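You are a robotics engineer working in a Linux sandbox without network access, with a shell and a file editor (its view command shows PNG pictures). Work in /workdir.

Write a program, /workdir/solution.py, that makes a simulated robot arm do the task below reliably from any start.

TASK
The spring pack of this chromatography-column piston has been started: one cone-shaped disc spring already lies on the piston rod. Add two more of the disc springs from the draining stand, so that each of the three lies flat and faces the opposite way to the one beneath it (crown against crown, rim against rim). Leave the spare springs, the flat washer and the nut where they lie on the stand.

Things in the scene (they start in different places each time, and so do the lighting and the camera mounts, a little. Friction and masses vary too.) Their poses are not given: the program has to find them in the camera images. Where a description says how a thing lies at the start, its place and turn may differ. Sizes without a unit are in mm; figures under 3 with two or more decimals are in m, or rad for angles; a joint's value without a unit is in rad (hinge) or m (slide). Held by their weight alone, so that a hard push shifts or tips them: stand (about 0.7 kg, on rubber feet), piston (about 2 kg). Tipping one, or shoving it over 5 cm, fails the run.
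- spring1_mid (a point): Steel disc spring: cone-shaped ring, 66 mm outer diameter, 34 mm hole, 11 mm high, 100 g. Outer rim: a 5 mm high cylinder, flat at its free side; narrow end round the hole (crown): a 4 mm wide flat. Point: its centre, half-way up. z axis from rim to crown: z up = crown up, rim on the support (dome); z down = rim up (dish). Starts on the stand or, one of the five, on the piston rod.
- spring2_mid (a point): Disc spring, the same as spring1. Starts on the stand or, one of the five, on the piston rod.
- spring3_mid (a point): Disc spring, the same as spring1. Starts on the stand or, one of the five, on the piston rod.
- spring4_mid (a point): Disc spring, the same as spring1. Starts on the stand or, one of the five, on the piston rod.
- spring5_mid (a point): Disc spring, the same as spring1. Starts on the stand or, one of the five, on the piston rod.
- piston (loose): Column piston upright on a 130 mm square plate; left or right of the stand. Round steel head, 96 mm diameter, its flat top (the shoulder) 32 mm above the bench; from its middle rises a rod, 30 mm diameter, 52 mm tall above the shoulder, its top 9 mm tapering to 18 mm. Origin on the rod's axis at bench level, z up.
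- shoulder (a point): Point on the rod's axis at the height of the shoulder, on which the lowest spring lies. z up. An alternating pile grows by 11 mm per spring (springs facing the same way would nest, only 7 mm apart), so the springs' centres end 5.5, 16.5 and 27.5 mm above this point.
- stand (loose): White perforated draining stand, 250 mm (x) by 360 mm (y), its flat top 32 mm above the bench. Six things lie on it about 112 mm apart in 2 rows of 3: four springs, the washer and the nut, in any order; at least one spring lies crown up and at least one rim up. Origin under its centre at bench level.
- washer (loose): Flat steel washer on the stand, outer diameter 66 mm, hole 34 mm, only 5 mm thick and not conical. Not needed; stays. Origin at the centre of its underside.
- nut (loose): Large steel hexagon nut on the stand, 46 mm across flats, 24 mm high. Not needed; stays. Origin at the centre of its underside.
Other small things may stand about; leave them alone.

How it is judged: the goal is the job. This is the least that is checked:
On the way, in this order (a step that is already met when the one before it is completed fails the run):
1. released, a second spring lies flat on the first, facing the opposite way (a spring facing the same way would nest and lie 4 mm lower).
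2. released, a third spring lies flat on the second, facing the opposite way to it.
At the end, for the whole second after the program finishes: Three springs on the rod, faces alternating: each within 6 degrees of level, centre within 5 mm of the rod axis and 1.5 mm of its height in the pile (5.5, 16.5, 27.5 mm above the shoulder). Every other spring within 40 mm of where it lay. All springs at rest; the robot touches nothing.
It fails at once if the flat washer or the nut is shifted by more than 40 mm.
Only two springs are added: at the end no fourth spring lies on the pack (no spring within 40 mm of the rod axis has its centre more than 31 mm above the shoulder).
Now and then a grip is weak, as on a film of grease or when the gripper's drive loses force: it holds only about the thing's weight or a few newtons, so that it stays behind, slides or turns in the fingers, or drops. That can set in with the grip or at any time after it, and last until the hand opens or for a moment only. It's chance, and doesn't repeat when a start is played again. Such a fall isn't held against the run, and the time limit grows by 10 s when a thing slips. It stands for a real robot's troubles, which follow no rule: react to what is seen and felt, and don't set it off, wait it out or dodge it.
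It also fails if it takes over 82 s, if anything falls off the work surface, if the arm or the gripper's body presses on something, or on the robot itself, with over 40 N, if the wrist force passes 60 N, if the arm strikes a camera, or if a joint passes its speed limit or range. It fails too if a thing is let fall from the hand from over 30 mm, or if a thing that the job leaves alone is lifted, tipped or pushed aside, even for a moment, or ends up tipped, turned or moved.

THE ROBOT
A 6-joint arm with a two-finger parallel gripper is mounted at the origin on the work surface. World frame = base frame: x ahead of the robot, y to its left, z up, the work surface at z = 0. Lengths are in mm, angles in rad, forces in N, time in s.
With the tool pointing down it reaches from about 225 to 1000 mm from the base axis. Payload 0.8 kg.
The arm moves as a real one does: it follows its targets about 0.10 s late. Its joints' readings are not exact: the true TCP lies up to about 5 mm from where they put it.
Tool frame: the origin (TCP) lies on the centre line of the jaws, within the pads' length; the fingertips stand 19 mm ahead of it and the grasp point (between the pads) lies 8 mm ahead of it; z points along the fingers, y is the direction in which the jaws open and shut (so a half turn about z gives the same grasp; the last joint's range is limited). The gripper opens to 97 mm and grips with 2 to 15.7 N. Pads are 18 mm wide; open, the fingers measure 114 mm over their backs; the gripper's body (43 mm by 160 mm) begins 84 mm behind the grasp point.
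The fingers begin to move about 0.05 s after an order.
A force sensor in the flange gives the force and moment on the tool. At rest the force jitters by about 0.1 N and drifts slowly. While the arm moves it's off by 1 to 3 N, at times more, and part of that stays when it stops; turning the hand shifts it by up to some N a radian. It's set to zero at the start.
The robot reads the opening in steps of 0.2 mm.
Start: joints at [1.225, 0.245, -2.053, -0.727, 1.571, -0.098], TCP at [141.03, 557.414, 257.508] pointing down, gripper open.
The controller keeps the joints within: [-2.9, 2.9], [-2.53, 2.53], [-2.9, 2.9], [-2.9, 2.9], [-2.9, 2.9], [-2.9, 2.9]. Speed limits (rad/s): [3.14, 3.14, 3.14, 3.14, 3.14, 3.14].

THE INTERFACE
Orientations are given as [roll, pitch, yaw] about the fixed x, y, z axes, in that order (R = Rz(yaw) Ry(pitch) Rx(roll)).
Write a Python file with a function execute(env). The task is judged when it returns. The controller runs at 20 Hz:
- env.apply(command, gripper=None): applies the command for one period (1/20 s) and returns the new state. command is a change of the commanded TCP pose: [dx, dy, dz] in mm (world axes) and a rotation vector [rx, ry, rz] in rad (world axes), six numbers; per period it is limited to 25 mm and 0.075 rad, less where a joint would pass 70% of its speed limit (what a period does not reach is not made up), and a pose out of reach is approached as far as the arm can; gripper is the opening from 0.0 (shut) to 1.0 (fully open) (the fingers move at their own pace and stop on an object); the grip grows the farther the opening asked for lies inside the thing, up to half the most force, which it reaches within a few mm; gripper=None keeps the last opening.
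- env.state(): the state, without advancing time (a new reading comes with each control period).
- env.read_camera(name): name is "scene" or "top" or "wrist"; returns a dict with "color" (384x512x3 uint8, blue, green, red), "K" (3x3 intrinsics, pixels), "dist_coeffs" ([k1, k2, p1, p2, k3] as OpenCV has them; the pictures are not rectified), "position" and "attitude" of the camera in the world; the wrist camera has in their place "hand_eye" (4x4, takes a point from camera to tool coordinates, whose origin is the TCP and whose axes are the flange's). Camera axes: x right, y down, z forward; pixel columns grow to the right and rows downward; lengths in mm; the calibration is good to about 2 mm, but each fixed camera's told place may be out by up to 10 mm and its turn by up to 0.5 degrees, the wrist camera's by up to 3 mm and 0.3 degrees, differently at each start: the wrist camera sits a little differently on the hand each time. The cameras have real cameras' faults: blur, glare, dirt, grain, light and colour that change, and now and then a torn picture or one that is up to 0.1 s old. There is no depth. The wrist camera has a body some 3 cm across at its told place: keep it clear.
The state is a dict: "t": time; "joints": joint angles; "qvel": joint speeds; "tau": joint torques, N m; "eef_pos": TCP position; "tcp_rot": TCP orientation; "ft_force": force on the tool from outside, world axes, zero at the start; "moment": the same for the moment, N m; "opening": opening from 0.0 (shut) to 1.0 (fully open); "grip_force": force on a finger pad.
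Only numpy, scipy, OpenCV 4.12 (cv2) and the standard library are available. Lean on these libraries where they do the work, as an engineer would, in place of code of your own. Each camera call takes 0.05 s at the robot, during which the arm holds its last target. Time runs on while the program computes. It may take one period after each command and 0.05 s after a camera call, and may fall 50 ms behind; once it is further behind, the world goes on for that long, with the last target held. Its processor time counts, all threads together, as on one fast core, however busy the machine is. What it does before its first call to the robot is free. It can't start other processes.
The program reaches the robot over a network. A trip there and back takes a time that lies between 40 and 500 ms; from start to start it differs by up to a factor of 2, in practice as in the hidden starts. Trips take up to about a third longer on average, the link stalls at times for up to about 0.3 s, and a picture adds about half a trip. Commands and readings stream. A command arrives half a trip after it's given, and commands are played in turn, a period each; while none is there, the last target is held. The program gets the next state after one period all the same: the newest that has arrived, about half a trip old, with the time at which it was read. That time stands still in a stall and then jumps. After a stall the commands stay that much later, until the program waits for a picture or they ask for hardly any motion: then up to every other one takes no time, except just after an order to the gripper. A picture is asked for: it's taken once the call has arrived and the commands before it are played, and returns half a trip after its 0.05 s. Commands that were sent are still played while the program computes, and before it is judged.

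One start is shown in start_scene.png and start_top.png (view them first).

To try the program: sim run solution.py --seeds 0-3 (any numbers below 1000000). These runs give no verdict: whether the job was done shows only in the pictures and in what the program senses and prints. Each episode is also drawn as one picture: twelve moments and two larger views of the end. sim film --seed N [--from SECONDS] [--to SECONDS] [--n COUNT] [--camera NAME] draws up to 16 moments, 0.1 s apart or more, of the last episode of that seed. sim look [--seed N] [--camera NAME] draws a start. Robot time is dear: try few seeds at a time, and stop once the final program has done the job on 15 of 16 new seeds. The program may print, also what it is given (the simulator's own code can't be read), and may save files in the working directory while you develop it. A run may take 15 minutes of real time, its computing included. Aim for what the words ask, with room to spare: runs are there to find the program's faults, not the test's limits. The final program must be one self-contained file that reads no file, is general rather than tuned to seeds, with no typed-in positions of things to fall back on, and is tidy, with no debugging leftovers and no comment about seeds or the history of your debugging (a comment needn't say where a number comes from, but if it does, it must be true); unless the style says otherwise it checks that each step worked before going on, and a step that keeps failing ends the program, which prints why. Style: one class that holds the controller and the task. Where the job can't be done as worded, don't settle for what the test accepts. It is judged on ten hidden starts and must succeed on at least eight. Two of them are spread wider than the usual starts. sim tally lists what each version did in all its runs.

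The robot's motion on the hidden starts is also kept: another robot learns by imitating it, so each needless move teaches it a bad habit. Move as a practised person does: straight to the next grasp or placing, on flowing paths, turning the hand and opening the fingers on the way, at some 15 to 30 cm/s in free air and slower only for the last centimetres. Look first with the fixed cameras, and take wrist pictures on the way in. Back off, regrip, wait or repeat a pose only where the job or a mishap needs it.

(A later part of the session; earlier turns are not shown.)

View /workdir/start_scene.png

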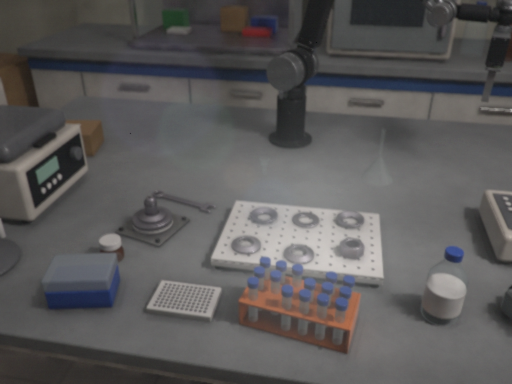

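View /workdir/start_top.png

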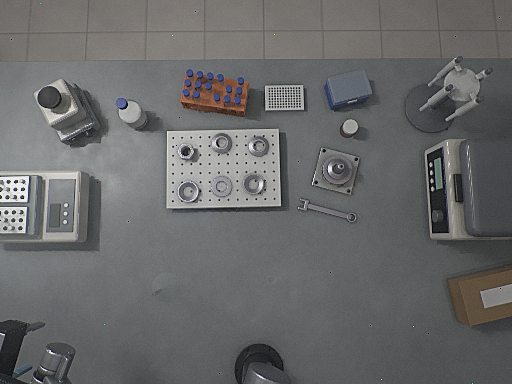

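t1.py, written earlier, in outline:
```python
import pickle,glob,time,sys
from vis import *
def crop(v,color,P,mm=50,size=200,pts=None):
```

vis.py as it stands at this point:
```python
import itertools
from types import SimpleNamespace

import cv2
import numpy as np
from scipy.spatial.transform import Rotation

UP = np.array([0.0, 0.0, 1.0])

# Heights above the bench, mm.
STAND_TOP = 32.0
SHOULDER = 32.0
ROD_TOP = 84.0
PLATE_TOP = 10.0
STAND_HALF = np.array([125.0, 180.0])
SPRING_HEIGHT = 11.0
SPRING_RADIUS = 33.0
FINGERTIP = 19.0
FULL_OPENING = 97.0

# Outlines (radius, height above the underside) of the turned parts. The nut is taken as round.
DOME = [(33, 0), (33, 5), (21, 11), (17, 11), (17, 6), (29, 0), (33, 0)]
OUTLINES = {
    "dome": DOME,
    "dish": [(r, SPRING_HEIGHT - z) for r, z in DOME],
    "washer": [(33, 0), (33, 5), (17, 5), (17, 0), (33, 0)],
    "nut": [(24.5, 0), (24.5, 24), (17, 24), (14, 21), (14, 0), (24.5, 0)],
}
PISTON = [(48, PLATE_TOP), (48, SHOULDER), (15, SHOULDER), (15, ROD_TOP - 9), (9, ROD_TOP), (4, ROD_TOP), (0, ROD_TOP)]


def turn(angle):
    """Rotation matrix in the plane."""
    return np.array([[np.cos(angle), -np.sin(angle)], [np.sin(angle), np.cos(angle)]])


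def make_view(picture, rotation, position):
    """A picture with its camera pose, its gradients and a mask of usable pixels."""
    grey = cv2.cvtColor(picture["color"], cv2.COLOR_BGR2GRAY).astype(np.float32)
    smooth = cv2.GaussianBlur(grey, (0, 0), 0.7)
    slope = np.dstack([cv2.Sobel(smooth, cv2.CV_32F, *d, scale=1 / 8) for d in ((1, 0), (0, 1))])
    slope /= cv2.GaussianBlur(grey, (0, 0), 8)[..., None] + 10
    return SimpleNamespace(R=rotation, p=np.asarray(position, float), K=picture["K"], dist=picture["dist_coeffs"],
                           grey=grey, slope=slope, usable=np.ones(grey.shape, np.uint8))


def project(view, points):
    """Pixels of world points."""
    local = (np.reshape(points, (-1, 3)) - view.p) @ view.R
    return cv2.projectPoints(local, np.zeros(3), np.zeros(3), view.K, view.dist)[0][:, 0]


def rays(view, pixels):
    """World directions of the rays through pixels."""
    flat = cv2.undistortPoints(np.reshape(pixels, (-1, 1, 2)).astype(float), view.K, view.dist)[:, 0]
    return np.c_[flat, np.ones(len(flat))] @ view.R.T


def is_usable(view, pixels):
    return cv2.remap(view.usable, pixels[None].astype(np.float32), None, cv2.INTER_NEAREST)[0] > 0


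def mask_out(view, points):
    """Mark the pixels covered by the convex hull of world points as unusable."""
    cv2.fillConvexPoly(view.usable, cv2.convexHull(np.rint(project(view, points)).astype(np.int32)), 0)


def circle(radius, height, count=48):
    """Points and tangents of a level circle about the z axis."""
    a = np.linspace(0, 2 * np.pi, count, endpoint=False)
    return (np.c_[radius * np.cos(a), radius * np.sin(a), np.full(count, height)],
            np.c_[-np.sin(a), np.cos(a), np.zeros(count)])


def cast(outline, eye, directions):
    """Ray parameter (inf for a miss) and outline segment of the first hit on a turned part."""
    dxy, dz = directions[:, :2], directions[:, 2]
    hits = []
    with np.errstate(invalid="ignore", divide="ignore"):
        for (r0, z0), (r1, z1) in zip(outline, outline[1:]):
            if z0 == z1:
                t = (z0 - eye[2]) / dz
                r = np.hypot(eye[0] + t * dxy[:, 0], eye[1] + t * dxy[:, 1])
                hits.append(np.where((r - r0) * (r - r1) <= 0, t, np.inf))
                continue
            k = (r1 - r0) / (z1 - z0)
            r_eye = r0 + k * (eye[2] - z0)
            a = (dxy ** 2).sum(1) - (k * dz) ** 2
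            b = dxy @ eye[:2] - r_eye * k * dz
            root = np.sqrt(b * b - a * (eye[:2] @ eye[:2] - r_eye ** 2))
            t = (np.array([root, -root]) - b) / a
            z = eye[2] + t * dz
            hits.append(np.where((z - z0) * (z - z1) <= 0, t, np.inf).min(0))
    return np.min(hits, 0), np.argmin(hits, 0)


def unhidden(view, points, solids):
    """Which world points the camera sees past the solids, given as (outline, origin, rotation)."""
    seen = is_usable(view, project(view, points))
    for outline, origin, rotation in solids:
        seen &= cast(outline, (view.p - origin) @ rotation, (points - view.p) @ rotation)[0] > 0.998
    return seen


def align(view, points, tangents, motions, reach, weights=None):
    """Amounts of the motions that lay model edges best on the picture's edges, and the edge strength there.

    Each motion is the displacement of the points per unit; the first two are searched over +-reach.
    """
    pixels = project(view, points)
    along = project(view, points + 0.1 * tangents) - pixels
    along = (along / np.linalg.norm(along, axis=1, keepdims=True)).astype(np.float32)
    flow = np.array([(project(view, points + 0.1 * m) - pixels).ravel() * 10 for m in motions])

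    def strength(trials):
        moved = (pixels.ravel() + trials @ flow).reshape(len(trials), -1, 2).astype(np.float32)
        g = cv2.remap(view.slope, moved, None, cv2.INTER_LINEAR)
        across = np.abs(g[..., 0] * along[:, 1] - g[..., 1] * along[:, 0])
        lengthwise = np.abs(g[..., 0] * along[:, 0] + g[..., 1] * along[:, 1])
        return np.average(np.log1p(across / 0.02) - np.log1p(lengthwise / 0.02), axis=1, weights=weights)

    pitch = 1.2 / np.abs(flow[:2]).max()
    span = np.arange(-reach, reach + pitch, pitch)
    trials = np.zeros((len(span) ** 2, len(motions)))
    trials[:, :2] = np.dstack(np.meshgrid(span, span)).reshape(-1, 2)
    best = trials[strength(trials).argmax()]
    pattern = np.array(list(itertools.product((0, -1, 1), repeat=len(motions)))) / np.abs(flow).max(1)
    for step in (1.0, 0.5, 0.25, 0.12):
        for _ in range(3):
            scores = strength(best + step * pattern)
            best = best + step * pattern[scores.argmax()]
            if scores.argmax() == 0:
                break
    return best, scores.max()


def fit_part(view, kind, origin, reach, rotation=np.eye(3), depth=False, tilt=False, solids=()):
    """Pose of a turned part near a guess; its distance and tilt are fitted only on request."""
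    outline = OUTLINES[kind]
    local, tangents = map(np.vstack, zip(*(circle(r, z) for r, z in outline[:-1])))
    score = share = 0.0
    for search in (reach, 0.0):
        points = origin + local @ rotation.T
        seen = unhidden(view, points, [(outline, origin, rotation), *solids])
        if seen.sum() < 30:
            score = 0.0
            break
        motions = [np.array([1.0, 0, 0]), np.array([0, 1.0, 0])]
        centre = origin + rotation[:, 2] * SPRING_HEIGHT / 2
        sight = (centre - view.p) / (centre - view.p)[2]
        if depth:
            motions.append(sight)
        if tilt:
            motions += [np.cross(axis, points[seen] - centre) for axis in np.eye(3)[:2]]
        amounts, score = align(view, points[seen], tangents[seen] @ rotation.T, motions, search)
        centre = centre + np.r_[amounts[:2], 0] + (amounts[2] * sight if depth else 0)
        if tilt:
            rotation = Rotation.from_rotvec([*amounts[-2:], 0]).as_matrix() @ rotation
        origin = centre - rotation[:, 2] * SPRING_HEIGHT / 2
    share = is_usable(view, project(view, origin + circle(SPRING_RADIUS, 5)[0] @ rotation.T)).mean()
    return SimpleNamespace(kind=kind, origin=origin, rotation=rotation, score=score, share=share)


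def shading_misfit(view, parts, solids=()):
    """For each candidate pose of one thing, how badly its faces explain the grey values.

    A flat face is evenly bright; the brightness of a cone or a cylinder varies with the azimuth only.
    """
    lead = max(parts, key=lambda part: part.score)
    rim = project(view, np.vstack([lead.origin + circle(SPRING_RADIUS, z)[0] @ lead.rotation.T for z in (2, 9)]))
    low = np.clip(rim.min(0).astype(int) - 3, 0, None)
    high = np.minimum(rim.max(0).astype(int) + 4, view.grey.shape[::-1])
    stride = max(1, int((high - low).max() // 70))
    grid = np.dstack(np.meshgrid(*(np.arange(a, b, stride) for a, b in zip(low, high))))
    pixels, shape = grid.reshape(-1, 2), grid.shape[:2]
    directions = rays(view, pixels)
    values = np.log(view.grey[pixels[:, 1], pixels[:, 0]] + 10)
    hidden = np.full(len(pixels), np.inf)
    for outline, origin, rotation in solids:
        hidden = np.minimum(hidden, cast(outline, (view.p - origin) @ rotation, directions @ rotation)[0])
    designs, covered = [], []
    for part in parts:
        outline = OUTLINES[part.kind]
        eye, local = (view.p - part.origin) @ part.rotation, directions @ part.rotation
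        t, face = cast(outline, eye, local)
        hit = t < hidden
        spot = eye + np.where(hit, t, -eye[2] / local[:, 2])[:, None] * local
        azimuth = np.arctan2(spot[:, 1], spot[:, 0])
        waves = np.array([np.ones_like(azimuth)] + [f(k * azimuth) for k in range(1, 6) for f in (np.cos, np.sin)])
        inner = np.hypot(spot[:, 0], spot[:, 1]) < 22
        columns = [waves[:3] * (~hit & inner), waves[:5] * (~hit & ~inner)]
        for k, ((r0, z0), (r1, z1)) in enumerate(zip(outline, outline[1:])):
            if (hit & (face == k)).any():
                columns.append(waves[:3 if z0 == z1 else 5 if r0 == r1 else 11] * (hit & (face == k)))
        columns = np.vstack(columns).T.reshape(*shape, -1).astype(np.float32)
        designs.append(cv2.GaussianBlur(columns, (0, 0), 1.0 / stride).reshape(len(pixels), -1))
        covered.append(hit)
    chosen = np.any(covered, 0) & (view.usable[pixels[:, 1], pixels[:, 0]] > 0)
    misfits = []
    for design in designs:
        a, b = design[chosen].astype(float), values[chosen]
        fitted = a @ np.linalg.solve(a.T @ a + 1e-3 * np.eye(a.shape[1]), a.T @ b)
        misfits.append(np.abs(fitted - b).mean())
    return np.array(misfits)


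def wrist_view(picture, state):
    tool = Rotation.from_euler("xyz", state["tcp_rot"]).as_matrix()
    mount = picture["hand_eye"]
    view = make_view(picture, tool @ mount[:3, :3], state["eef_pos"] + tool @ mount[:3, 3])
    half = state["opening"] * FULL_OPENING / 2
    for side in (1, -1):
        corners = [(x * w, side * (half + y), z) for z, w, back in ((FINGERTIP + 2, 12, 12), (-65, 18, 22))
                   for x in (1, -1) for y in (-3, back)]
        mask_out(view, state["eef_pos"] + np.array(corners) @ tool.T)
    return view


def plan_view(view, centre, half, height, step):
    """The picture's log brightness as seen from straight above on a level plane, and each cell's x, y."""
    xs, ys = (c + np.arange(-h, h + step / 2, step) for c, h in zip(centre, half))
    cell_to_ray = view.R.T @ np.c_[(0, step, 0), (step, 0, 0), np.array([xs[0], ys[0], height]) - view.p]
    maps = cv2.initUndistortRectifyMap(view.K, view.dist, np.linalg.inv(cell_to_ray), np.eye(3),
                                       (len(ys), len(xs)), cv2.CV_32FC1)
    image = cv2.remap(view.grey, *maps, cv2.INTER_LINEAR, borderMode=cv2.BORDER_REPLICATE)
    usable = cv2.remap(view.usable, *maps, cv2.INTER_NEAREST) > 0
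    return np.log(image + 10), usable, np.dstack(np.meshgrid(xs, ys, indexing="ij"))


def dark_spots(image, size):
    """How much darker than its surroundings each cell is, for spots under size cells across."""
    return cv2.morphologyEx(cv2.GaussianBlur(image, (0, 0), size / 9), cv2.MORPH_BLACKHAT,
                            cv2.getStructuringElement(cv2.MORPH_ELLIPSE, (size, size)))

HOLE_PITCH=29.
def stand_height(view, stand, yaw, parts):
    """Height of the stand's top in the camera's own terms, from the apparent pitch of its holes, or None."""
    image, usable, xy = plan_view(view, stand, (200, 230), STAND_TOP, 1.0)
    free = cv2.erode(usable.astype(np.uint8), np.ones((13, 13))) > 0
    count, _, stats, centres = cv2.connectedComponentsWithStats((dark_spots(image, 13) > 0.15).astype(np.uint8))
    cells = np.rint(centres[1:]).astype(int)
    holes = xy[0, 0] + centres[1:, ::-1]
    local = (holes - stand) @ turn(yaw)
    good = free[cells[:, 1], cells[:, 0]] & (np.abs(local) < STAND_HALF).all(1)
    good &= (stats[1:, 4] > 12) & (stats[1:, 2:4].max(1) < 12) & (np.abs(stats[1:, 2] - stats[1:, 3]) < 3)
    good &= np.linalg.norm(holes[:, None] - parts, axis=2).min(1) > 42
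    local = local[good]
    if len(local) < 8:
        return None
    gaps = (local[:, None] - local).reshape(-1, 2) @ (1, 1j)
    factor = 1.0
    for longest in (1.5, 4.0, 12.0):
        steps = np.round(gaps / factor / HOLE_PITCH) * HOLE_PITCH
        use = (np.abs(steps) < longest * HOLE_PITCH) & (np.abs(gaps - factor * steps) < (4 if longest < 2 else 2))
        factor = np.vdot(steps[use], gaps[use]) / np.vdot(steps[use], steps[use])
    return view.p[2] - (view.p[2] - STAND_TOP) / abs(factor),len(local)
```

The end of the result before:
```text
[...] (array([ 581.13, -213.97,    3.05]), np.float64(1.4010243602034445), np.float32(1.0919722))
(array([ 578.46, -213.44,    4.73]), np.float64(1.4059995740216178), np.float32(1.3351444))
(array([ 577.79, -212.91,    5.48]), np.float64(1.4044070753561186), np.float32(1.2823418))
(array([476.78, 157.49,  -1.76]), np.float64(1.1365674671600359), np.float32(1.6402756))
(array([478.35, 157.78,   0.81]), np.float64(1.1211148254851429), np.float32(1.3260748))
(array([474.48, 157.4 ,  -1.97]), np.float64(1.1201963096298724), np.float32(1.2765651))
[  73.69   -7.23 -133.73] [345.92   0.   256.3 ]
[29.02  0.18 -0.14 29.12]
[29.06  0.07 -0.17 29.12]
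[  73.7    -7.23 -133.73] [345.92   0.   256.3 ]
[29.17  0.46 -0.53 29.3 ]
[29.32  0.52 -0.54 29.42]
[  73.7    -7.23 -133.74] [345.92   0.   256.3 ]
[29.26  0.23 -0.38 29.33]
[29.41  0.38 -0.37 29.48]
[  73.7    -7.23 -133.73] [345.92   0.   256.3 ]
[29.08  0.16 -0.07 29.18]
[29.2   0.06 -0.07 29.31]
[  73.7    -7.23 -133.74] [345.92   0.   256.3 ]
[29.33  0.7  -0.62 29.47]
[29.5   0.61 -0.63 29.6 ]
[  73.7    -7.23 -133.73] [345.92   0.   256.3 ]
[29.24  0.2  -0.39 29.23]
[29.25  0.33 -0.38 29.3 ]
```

```bash
cd /workdir; python3 - <<'E'
s=open('vis.py').read()
s=s.replace("PLATE_TOP = 10.0","PLATE_TOP = 5.0").replace("HOLE_PITCH=29.\n","\n").replace("STAND_HALF = np.array([125.0, 180.0])\n","STAND_HALF = np.array([125.0, 180.0])\nHOLE_PITCH = 29.0\nBOLT_OFFSET = 54.5\n").replace("/ abs(factor),len(local)","/ abs(factor)")
s=s.replace("(9, ROD_TOP), (4, ROD_TOP), (0, ROD_TOP)","(9, ROD_TOP), (0, ROD_TOP)")
s+='''

def shifted(image, offsets):
    """The image read at each of the (row, column) offsets from every cell."""
    offsets = np.rint(offsets).astype(int)
    margin = np.abs(offsets).max()
    padded = np.pad(image, margin)
    return np.array([padded[i:i + image.shape[0], j:j + image.shape[1]] for i, j in offsets + margin])


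def peak(score):
    return np.unravel_index(score.argmax(), score.shape)


def find_stand(view):
    """Score, centre and yaw of the best bright rectangle of the stand's size within the arm's reach."""
    step = 4.0
    image, _, xy = plan_view(view, (560, 0), (380, 600), STAND_TOP, step)
    image = cv2.GaussianBlur(image, (0, 0), 0.8)
    slope = np.dstack([np.tanh(g / 0.04) for g in np.gradient(image)])
    best = (-np.inf, None, None)
    for yaw in np.radians(np.arange(-44, 45, 2)):
        sides = []
        for axis, sign in itertools.product((0, 1), (1, -1)):
            normal, along = sign * turn(yaw)[:, axis], turn(yaw)[:, 1 - axis]
            edge = STAND_HALF[axis] * normal + np.outer(np.linspace(-0.9, 0.9, 8) * STAND_HALF[1 - axis], along)
            sides.append(shifted(slope @ -normal.astype(np.float32), edge / step).mean(0))
        score = (np.mean(sides, 0) + np.min(sides, 0)) / 2
        if score.max() > best[0]:
            best = (score.max(), xy[peak(score)], yaw)
    return best


def find_piston(view, stand, yaw):
    """Score, centre and yaw of the plate beside the stand, known by its four dark corner bolts."""
    step = 2.5
    image, _, xy = plan_view(view, stand, (300, 560), PLATE_TOP + 3, step)
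    spots = cv2.dilate(np.minimum(dark_spots(image, 7), 0.6), np.ones((3, 3)))
    square = np.array([(1, 1), (1, -1), (-1, -1), (-1, 1)]) * BOLT_OFFSET / step
    between = (square + np.roll(square, 1, 0)) / 2
    yaws = np.radians(np.arange(0, 90, 3))
    scores = []
    for a in yaws:
        bolts = shifted(spots, square @ turn(a).T)
        scores.append(bolts.min(0) + bolts.mean(0) - shifted(spots, between @ turn(a).T).mean(0) / 2)
    beside = np.abs((xy - stand) @ turn(yaw))[..., 1] > STAND_HALF[1] + 50
    score = cv2.GaussianBlur(np.max(scores, 0), (0, 0), 1) * beside
    cell = peak(score)
    return score[cell], xy[cell], yaws[np.argmax([s[cell] for s in scores])]


def roundness(image, step, radii):
    """For every cell, how well circles of these radii about it follow edges of the image."""
    gx, gy = np.gradient(cv2.GaussianBlur(image, (0, 0), 0.7))
    strength = np.hypot(gx, gy) + 1e-6
    weight = np.tanh(strength / 0.03) / strength ** 2
    reach = int(max(radii) / step) + 3
    i, j = np.mgrid[-reach:reach + 1, -reach:reach + 1]
    ring = sum(np.exp(-(np.hypot(i, j) - r / step) ** 2) for r in radii)
    ring, doubled = ring / ring.sum(), 2 * np.arctan2(j, i)
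    return (cv2.filter2D(weight * (gx * gx - gy * gy), -1, ring * np.cos(doubled))
            + cv2.filter2D(weight * 2 * gx * gy, -1, ring * np.sin(doubled)))


def find_parts(view, stand, yaw):
    """Centres of the six things on the stand: the roundest spot in each place of the two rows."""
    step = 2.0
    image, _, xy = plan_view(view, stand, (220, 240), STAND_TOP + 7, step)
    score = np.maximum(roundness(image, step, (17, 33)), roundness(image, step, (15, 24)) - 0.1)
    local = (xy - stand) @ turn(yaw)
    return np.array([xy[peak(np.where((np.abs(local - place) < 42).all(2), score, -1))]
                     for place in itertools.product((-56, 56), (-112, 0, 112))])


def fit_piston(view, origin, yaw, reach, solids=()):
    """Origin, yaw and edge strength of the piston near a guess, from its plate, bolts, head and rod tip."""
    edges = [circle(48, SHOULDER), circle(9, ROD_TOP, 24), circle(3.6, ROD_TOP, 24)]
    side = np.c_[np.full(16, 65), np.linspace(-60, 60, 16), np.full(16, PLATE_TOP)]
    bolt, bolt_tangents = circle(5.6, PLATE_TOP + 3, 12)
    for quarter in Rotation.from_euler("z", np.arange(4)[:, None] * np.pi / 2).as_matrix():
        edges.append((side @ quarter.T, np.tile(quarter[:, 1], (16, 1))))
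        edges.append((bolt + quarter @ (BOLT_OFFSET, BOLT_OFFSET, 0), bolt_tangents))
    local, tangents = map(np.vstack, zip(*edges))
    for search in (reach, 0.0):
        rotation = Rotation.from_euler("z", yaw).as_matrix()
        arms = local @ rotation.T
        seen = unhidden(view, origin + arms, [(PISTON, origin, np.eye(3)), *solids])
        if seen.sum() < 60:
            return origin, yaw, 0.0
        sight = origin + SHOULDER * UP - view.p
        motions = [*np.eye(3)[:2], sight / sight[2], np.cross(UP, arms[seen])]
        amounts, score = align(view, origin + arms[seen], tangents[seen] @ rotation.T, motions, search)
        origin, yaw = origin + amounts[:3] @ motions[:3], yaw + amounts[3]
    return origin, yaw, score
'''
open('vis.py','w').write(s)
E
cat > t5.py <<'E'
from t1 import *
c0=pickle.load(open(glob.glob('d/cap0*')[0],'rb'))['top'][0]
tops=[d['top'] for d in D]+[{**c0,'color':cv2.imread('looks/top_%d.png'%i)} for i in (0,7,8)]
ims=[]
for c in tops:
    t=time.time(); v=make_view(c,Rotation.from_euler('xyz',c['attitude']).as_matrix(),c['position'])
    s=find_stand(v); t1=time.time(); p=find_piston(v,*s[1:]); t2=time.time(); it=find_parts(v,*s[1:]); print(s,p,t1-t,t2-t1,time.time()-t2)
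    im=cv2.resize(c['color'],None,fx=2,fy=2)
    for q in list(it)+[p[1]]: cv2.circle(im,tuple((project(v,[*q,39])[0]*2+.5).round().astype(int)),2,(0,0,255),-1)
    ims.append(im[220:520,240:860])
cv2.imwrite('m.png',np.vstack([np.hstack(ims[i:i+3]) for i in (0,3,6)]))
for d,c in zip(D,tops):
    v=make_view(c,Rotation.from_euler('xyz',c['attitude']).as_matrix(),c['position']); _,p,a=find_piston(v,d['st'],d['yaw'])
    for k in (0,1,4,5):
        v=wrist_view(*d['w'][k]); o,a2,sc=fit_piston(v,np.r_[p,0],a,24); so=[(PISTON,o,np.eye(3))]
        ps=[fit_part(v,kind,o+SHOULDER*UP,2,solids=so) for kind in ('dome','dish')]; m=shading_misfit(v,ps,so)
        print(k,o,round(sc,2),np.array([q.score for q in ps]),m/m.min(),[q.origin[:2]-o[:2] for q in ps],ps[0].share)
E
OMP_NUM_THREADS=1 python3 t5.py
```

View /workdir/m.png

```text
(np.float32(1.0405174), array([492., 176.]), np.float64(-0.13962634015954636)) (np.float32(1.1505365), array([ 467. , -166.5]), np.float64(1.3089969389957472)) 0.3653128147125244 0.6634814739227295 0.17737507820129395
(np.float32(1.0689001), array([ 492., -140.]), np.float64(0.13962634015954636)) (np.float32(1.1007266), array([502. , 222.5]), np.float64(1.5184364492350666)) 0.38945794105529785 0.21908330917358398 0.18533802032470703
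(np.float32(1.0041397), array([504., -96.]), np.float64(0.03490658503988659)) (np.float32(1.1257825), array([504., 239.]), np.float64(1.2566370614359172)) 0.400768518447876 0.3898427486419678 0.17060017585754395
(np.float32(1.0687813), array([544., 192.]), np.float64(-0.13962634015954636)) (np.float32(1.163401), array([ 561.5, -133. ]), np.float64(1.1519173063162575)) 0.2779214382171631 0.22133350372314453 0.17394232749938965
(np.float32(1.0044342), array([544., 116.]), np.float64(-0.03490658503988659)) (np.float32(1.1332893), array([ 574. , -211.5]), np.float64(1.413716694115407)) 0.35979175567626953 0.1609058380126953 0.17505836486816406
(np.float32(1.1926491), array([ 552., -248.]), np.float64(-0.2792526803190927)) (np.float32(1.0823313), array([472., 157.]), np.float64(1.0471975511965976)) 0.26804518699645996 0.1183619499206543 0.18513011932373047
(np.float32(0.99989694), array([608.,  92.]), np.float64(0.0)) (np.float32(1.1261889), array([ 600.5, -270.5]), np.float64(1.361356816555577)) 0.396451473236084 0.1303722858428955 0.17466259002685547
(np.float32(1.055589), array([628., -88.]), np.float64(-0.10471975511965978)) (np.float32(1.1651989), array([658. , 249.5]), np.float64(0.3141592653589793)) 0.3624889850616455 0.20398545265197754 0.14791655540466309
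(np.float32(1.0091462), array([588., 148.]), np.float64(0.06981317007977318)) (np.float32(1.1493585), array([ 608. , -214.5]), np.float64(1.413716694115407)) 0.19824457168579102 0.14360499382019043 0.11071324348449707
0 [ 480.93 -176.35   -0.76] 1.0 [0.5  0.79] [2.61 1.  ] [array([-1.22, -3.41]), array([-1.07,  2.58])] 0.6458333333333334
1 [ 479.32 -176.41   -1.32] 1.12 [0.63 0.87] [2.17 1.  ] [array([-1.72, -3.27]), array([0.11, 0.26])] 1.0
4 [ 476.66 -176.55    0.38] 1.53 [0.79 0.86] [1.36 1.  ] [array([5.01, 1.2 ]), array([-0.8 , -0.34])] 1.0
5 [ 474.38 -175.62   -1.43] 1.29 [0.68 0.86] [1.64 1.  ] [array([-1.84, -0.63]), array([-1.4 , -0.42])] 1.0
0 [514.   208.1    0.82] 1.41 [0.8  1.02] [1.51 1.  ] [array([-0.06,  0.6 ]), array([ 0.17, -0.16])] 0.7708333333333334
1 [513.46 210.82   2.38] 1.3 [0.65 0.88] [1.91 1.  ] [array([-2.13,  3.26]), array([1.76, 1.21])] 1.0
4 [514.46 211.18   3.26] 1.3 [0.78 0.91] [1.4 1. ] [array([-1.58,  0.07]), array([ 0.51, -0.25])] 1.0
5 [512.66 210.66   2.  ] 1.23 [0.77 0.9 ] [1.36 1.  ] [array([-1.52, -0.06]), array([0.23, 0.07])] 1.0
0 [507.01 243.65  -0.67] 1.5 [1.   0.67] [1.   1.98] [array([ 0.31, -0.33]), array([0.55, 0.06])] 0.7708333333333334
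1 [506.31 242.65   3.39] 1.05 [0.91 0.62] [1.   1.64] [array([0.66, 1.84]), array([2.09, 0.22])] 1.0
4 [505.96 243.18   0.79] 1.2 [1.11 0.68] [1.   2.25] [array([ 0.8 , -0.51]), array([ 3.18, -1.31])] 1.0
5 [504.65 242.99   1.86] 1.1 [1.07 0.62] [1.   2.62] [array([ 0.49, -0.42]), array([-0.09,  0.37])] 1.0
0 [ 561.06 -136.82    2.97] 0.82 [0.51 0.84] [2.22 1.  ] [array([-0.09, -2.21]), array([-0.43,  2.89])] 0.8541666666666666
1 [ 556.3  -136.3     1.91] 1.13 [0.61 0.89] [1.48 1.  ] [array([4.99, 3.78]), array([-0.68,  0.64])] 1.0
4 [ 554.34 -136.21    2.66] 1.22 [0.73 0.88] [1.92 1.  ] [array([-1.32,  0.12]), array([0.31, 0.2 ])] 1.0
5 [ 552.32 -135.74    0.92] 1.19 [0.73 0.92] [2.14 1.  ] [array([-1.31, -0.04]), array([ 0.37, -0.03])] 1.0
0 [ 584.5  -212.71    3.41] 0.96 [0.84 0.35] [1.   2.04] [array([1.48, 0.76]), array([-2.01,  1.92])] 1.0
1 [ 581.18 -213.7     3.51] 1.1 [0.87 0.58] [1.   2.11] [array([1.23, 0.6 ]), array([-1.48,  0.97])] 1.0
4 [ 578.75 -213.4     5.2 ] 1.34 [0.88 0.57] [1.  2.3] [array([0.43, 0.28]), array([ 0.05, -0.05])] 1.0
5 [ 577.58 -212.85    5.11] 1.29 [0.97 0.63] [1.   2.23] [array([0.14, 0.22]), array([-0.13, -0.19])] 1.0
0 [477.53 160.87   0.02] 1.75 [0.78 0.68] [1.   1.01] [array([ 1.8 , -4.04]), array([-0.88, -4.83])] 0.3541666666666667
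1 [476.97 157.23  -1.29] 1.62 [1.8  1.05] [1.  1.6] [array([ 0.79, -1.04]), array([ 3.93, -5.59])] 1.0
4 [478.41 157.73   1.1 ] 1.31 [0.91 0.65] [1.  1.1] [array([0.32, 1.78]), array([0.85, 2.25])] 1.0
5 [474.38 157.44  -1.9 ] 1.27 [0.8  0.63] [1.   1.13] [array([0.39, 1.44]), array([1.18, 2.16])] 1.0
```

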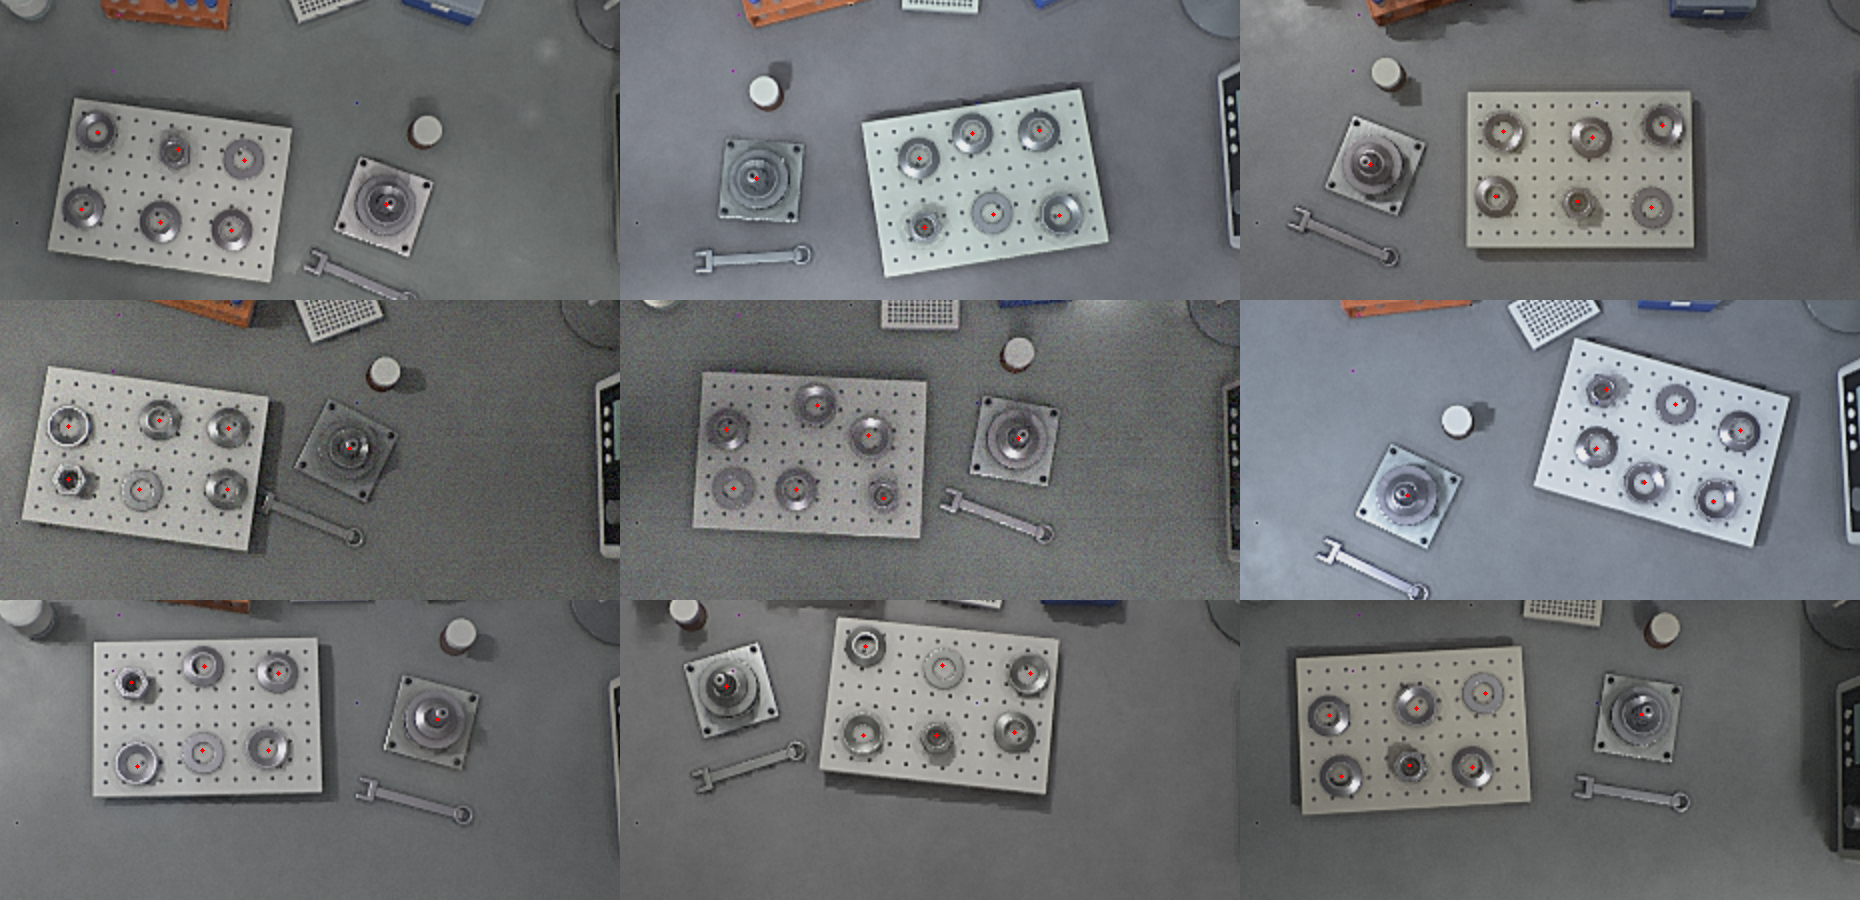

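```bash
cd /workdir; cat > ctl.py <<'E'


def tool_down(yaw):
    return Rotation.from_euler("xyz", [np.pi, 0, yaw])


def heading(yaw):
    return np.array([np.cos(yaw), np.sin(yaw)])


PERIOD = 0.05
OPPOSITE = {"dome": "dish", "dish": "dome"}
CAMERA_AHEAD = 74.0
CAMERA_ABOVE = 134.0
CRUISE = 260.0
ACCELERATION = 700.0
TURN_RATE = 1.0
AROUND_SPRING = 82.0 / FULL_OPENING
TRAVEL_HEIGHT = ROD_TOP + FINGERTIP + 14


class SpringStacker:
    def __init__(self, env):
        self.env = env
        self.state = env.state()
        self.target = np.array(self.state["eef_pos"], float)
        self.attitude = Rotation.from_euler("xyz", self.state["tcp_rot"])
        self.opening = 1.0
        self.level = 0.0

    def step(self, position=None, attitude=None):
        position = self.target if position is None else position
        attitude = self.attitude if attitude is None else attitude
        command = np.r_[position - self.target, (attitude * self.attitude.inv()).as_rotvec()]
        self.state = self.env.apply(command, self.opening)
        self.target, self.attitude = np.array(position, float), attitude

    def hold(self, seconds):
        for _ in range(round(seconds / PERIOD)):
            self.step()

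    def move(self, corners, yaw=None, speed=CRUISE, arrive=0.0, opening=None):
        points = np.array([self.target, *corners], float)
        degree = min(2, len(points) - 1)
        knots = np.r_[np.zeros(degree), np.linspace(0, 1, len(points) - degree + 1), np.ones(degree)]
        path = BSpline(knots, points, degree)(np.linspace(0, 1, 200))
        pieces = np.diff(path, axis=0)
        lengths = np.linalg.norm(pieces, axis=1) + 1e-9
        arc = np.r_[0, np.cumsum(lengths)]
        rotvec = np.zeros(3) if yaw is None else (tool_down(yaw) * self.attitude.inv()).as_rotvec()
        bend = np.linalg.norm(np.diff(pieces / lengths[:, None], axis=0), axis=1) / lengths[1:]
        limit = np.r_[0, np.minimum(speed, np.sqrt(ACCELERATION / (bend + 1e-9))), arrive]
        limit = np.minimum(limit, TURN_RATE * arc[-1] / (np.linalg.norm(rotvec) + 1e-9))
        pace = np.sqrt((limit ** 2 + 2 * ACCELERATION * np.abs(arc[:, None] - arc)).min(1))
        times = np.r_[0, np.cumsum(2 * lengths / (pace[1:] + pace[:-1]))]
        ticks = np.linspace(0, times[-1], int(np.ceil(times[-1] / PERIOD)) + 1)
        strides = np.convolve(np.diff(np.interp(ticks, times, arc)), (0.25, 0.5, 0.25))
        start = self.attitude
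        if opening is not None:
            self.opening = opening
        for s in np.cumsum(strides):
            self.step(np.array([np.interp(s, arc, axis) for axis in path.T]),
                      Rotation.from_rotvec(rotvec * s / arc[-1]) * start)

    def look(self):
        self.hold(0.15)
        picture = self.env.read_camera("wrist")
        self.step()
        return wrist_view(picture, self.state)

    def run(self):
        picture = self.env.read_camera("top")
        view = make_view(picture, Rotation.from_euler("xyz", picture["attitude"]).as_matrix(), picture["position"])
        _, self.stand, self.stand_yaw = find_stand(view)
        _, centre, self.piston_yaw = find_piston(view, self.stand, self.stand_yaw)
        self.piston = np.r_[centre, 0]
        self.places = find_parts(view, self.stand, self.stand_yaw)
        spots = np.vstack([self.places, centre])
        radii = np.r_[np.full(6, 38), 62][:, None]
        options = []
        for yaw in np.radians(np.arange(-40, 41, 5)):
            local = spots @ turn(yaw)
            low, high = (local - radii).min(0), (local + radii).max(0)
            distance = ((high - low) / (0.68, 1.34)).max()
            aim = (low + high) / 2 + (0.11 * distance - CAMERA_AHEAD, -7)
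            options.append((distance, yaw, turn(yaw) @ aim))
        distance, yaw, aim = min(options, key=lambda o: o[0])
        self.move([[*aim, STAND_TOP + distance - CAMERA_ABOVE]], yaw)
        view = self.look()
        self.piston, self.piston_yaw, score = fit_piston(view, self.piston, self.piston_yaw, 24)
        solids = [(PISTON, self.piston, np.eye(3))]
        fits = [fit_part(view, k, self.piston + SHOULDER * UP, 2, solids=solids) for k in OPPOSITE]
        m = shading_misfit(view, fits, solids)
        top = fits[m.argmin()].kind
        print("survey", self.target, yaw, self.piston, score, top, m / m.min(), [f.score for f in fits])
        parts = []
        for place in self.places:
            fits = [fit_part(view, k, np.r_[place, STAND_TOP], 20) for k in OUTLINES]
            m = shading_misfit(view, fits)
            part = fits[m.argmin()]
            part.margin = np.sort(m)[1] / m.min()
            print(part.kind, part.origin, part.margin, part.share)
            parts.append(part)
        for level in (1, 2):
            top = OPPOSITE[top]
            part = min([p for p in parts if p.kind == top and p.margin > 1.35], key=lambda p: np.linalg.norm(p.origin - self.piston))
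            parts = [p for p in parts if p is not part]
            way = self.piston[:2] - part.origin[:2]
            side = np.sign(way[1])
            yaw = np.arctan2(way[1], way[0]) - side * np.radians(57)
            self.move([[*part.origin[:2], TRAVEL_HEIGHT - 10 * (level == 1)]], yaw, opening=AROUND_SPRING)
            view = self.look()
            h = stand_height(view, self.stand, self.stand_yaw, self.places)
            part = fit_part(view, top, np.r_[part.origin[:2], h], 10)
            print("pick", part.origin, part.score)
            self.move([part.origin + (FINGERTIP + 8) * UP], speed=200)
            self.hold(0.3)
            base = self.state["ft_force"]
            print("t touch", self.state["t"])
            while self.state["ft_force"][2] - base[2] < 4 and self.target[2] > h + FINGERTIP - 8:
                self.step(self.target - 0.4 * UP)
            z = self.state["eef_pos"][2]
            print("touch", z - h - FINGERTIP, self.target[2] - z)
            self.hold(0.4)
            self.move([[*self.target[:2], z + 1.2]])
            self.hold(0.3)
            self.opening = 0.0 if level == 1 else 0.55
            self.hold(1.0)
            grasp_z = self.state["eef_pos"][2]
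            local = self.attitude.inv().apply(part.origin - self.state["eef_pos"])
            stop = self.piston[:2] - way / np.linalg.norm(way) * 75
            self.move([[*self.target[:2], TRAVEL_HEIGHT], [*(self.target[:2] + way / np.linalg.norm(way) * 60), TRAVEL_HEIGHT], [*stop, TRAVEL_HEIGHT]])
            for _ in range(2):
                view = self.look()
                tool = Rotation.from_euler("xyz", self.state["tcp_rot"])
                guess = self.state["eef_pos"] + tool.apply(local)
                held = fit_part(view, top, guess, 6)
                free = fit_part(view, top, held.origin, 0, depth=True, tilt=True)
                offset = held.origin - self.state["eef_pos"]
                print("held", held.origin - guess, held.score, free.origin - guess, free.rotation[:2, 2], free.score)
                self.piston, self.piston_yaw, score = fit_piston(view, self.piston, self.piston_yaw, 10, [(OUTLINES[top], held.origin, np.eye(3))])
                print("piston", self.piston, score)
            over = self.piston - offset
            self.move([[*over[:2], TRAVEL_HEIGHT - 4]])
            self.look()
            seat = over[2] + SHOULDER + level * SPRING_HEIGHT
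            self.move([[*over[:2], seat + 8]], speed=40)
            self.hold(0.3)
            base = self.state["ft_force"]
            while self.state["ft_force"][2] - base[2] < 4 and self.target[2] > seat - 8:
                self.step(self.target - 0.4 * UP)
            z = self.state["eef_pos"][2]
            print("seat", z - seat, z - grasp_z, self.state["t"])
            self.move([[*self.target[:2], z + 0.5]])
            self.opening = AROUND_SPRING
            self.hold(0.6)
            self.move([[*self.target[:2], TRAVEL_HEIGHT]])
            self.look()


def execute(env):
    SpringStacker(env).run()
E
cat > harness.py <<'E'


_execute = execute
def execute(env):
    import pickle, time, os, traceback
    np.set_printoptions(precision=2, suppress=True, linewidth=200)
    log = []; pics = []
    class W:
        def state(s): return env.state()
        def apply(s, c, gripper=None):
            st = env.apply(c, gripper); log.append((np.array(c), gripper, st)); return st
        def read_camera(s, n):
            p = env.read_camera(n); pics.append((n, p, len(log), env.state())); return p
    s0 = env.state()
    try:
        _execute(W())
    except Exception:
        print(traceback.format_exc())
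    name = '/workdir/logs/%d.pkl' % (time.time() * 10 % 1e7)
    print(name)
    pickle.dump(dict(s0=s0, log=log, pics=pics), open(name, 'wb'))
E
mkdir -p logs; sed -i 's/^from scipy.spatial/from scipy.interpolate import BSpline\nfrom scipy.spatial/' vis.py; cat vis.py ctl.py harness.py > dev.py; sim run dev.py --seeds 2-3
```

```text
seed 2: ran (38.71 s, 0.49 s of it while the program computed)
  peaks (forces smoothed over 0.04 s; joint_speed as a share of its limit): {'wrist_N': 24.19, 'joint_speed': 0.2}
  printed:
    survey [514.38  89.27 303.23] -0.2617993877991494 [ 556.95 -134.9     2.88] 1.0580952 dish [2.26 1.  ] [np.float32(0.6413326), np.float32(0.8484785)]
    dome [486.52  59.81  32.  ] 1.7932683378066148 1.0
    dome [482.13 190.26  32.  ] 1.2527635674672528 1.0
    nut [495.91 306.54  32.  ] 1.2468183380848734 1.0
    dome [585.45  58.73  32.  ] 1.8706584890105795 1.0
    dome [595.99 171.04  32.  ] 2.13904307044296 1.0
    dish [582.15 314.58  32.  ] 2.151559193878791 1.0
    pick [583.66  59.17  34.21] 0.92101365
    t touch 7.05
    touch 1.7985701662787577 -3.798570166278722
    held [-0.95  0.26  0.  ] 0.89720047 [-0.9   0.53  0.  ] [-0.01 -0.02] 0.9084324
    piston [ 554.48 -134.04    3.32] 1.1825726
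    held [-0.96  0.26  0.  ] 0.89976245 [-0.94  0.42 -0.02] [-0.01 -0.02] 0.9222416
    piston [ 554.24 -133.99    2.9 ] 1.1828152
    seat -2.0984921153434897 9.59613526524371 17.6833
    pick [581.15 314.1   34.58] 0.79349
    t touch 23.7917
    touch 1.8221839825726107 -4.222183982572574
    held [-0.55  0.72  0.  ] 0.92410064 [-0.72  0.8  -0.25] [ 0.01 -0.  ] 0.925713
    piston [ 554.33 -134.07    3.12] 1.1661772
    held [-0.55  0.72  0.  ] 0.94439137 [-0.73  0.79 -0.27] [0.01 0.  ] 0.9456733
    piston [ 554.89 -134.4     3.34] 1.1822801
    seat -1.6679494022138073 21.093653130460467 35.025
    /workdir/logs/2180824.pkl
seed 3: ran (36.93 s, 0.47 s of it while the program computed)
  peaks (forces smoothed over 0.04 s; joint_speed as a share of its limit): {'wrist_N': 34.78, 'joint_speed': 0.3}
  printed:
    survey [501.2   14.96 310.13] -0.17453292519943295 [506.97 243.78   2.64] 1.059838 dome [1.   1.85] [np.float32(0.89829683), np.float32(0.6475404)]
    washer [ 450.48 -205.82   32.  ] 1.0718942633916972 1.0
    nut [452.9  -89.72  32.  ] 1.3055237167867335 1.0
    dome [459.4   42.64  32.  ] 2.34992172301958 1.0
    dish [ 582.2  -223.37   32.  ] 2.087441350408534 1.0
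    dome [ 559.74 -109.19   32.  ] 2.155685441582302 1.0
    dish [564.38  32.45  32.  ] 1.9622944748290085 1.0
    pick [563.29  35.96  36.18] 0.9742156
    t touch 7.3167
    touch -0.2827071095229954 -3.717292890476962
    held [-0.88 -2.45  0.  ] 1.1743629 [-0.73 -2.19  0.51] [-0.   -0.01] 1.1754628
    piston [505.9  243.08   3.06] 1.1003327
    held [-0.88 -2.45  0.  ] 1.1792307 [-0.92 -2.45  0.  ] [0.01 0.  ] 1.177183
    piston [506.02 242.96   3.06] 1.0968128
    seat 0.6855952777206227 10.558764746073479 17.85
    pick [459.27  42.2   36.45] 1.2086433
    t touch 22.9833
    touch -1.2563849592482228 -3.9436150407517303
    held [-0.05 -0.86  0.  ] 1.1044033 [-0.32 -0.99 -0.75] [-0.02 -0.02] 1.1836231
    piston [506.59 243.83   3.64] 1.1320246
    held [-0.05 -0.92  0.  ] 1.0918998 [-0.68 -1.12 -1.25] [-0.02 -0.01] 1.1778935
    piston [506.25 243.29   3.66] 1.1234288
    seat 0.9122128917972248 22.11902571329749 33.275
    /workdir/logs/2180488.pkl
seed 2 drawn, picture: /workdir/pics/film_9_2.png
seed 3 drawn, picture: /workdir/pics/film_9_3.png
2 run
```

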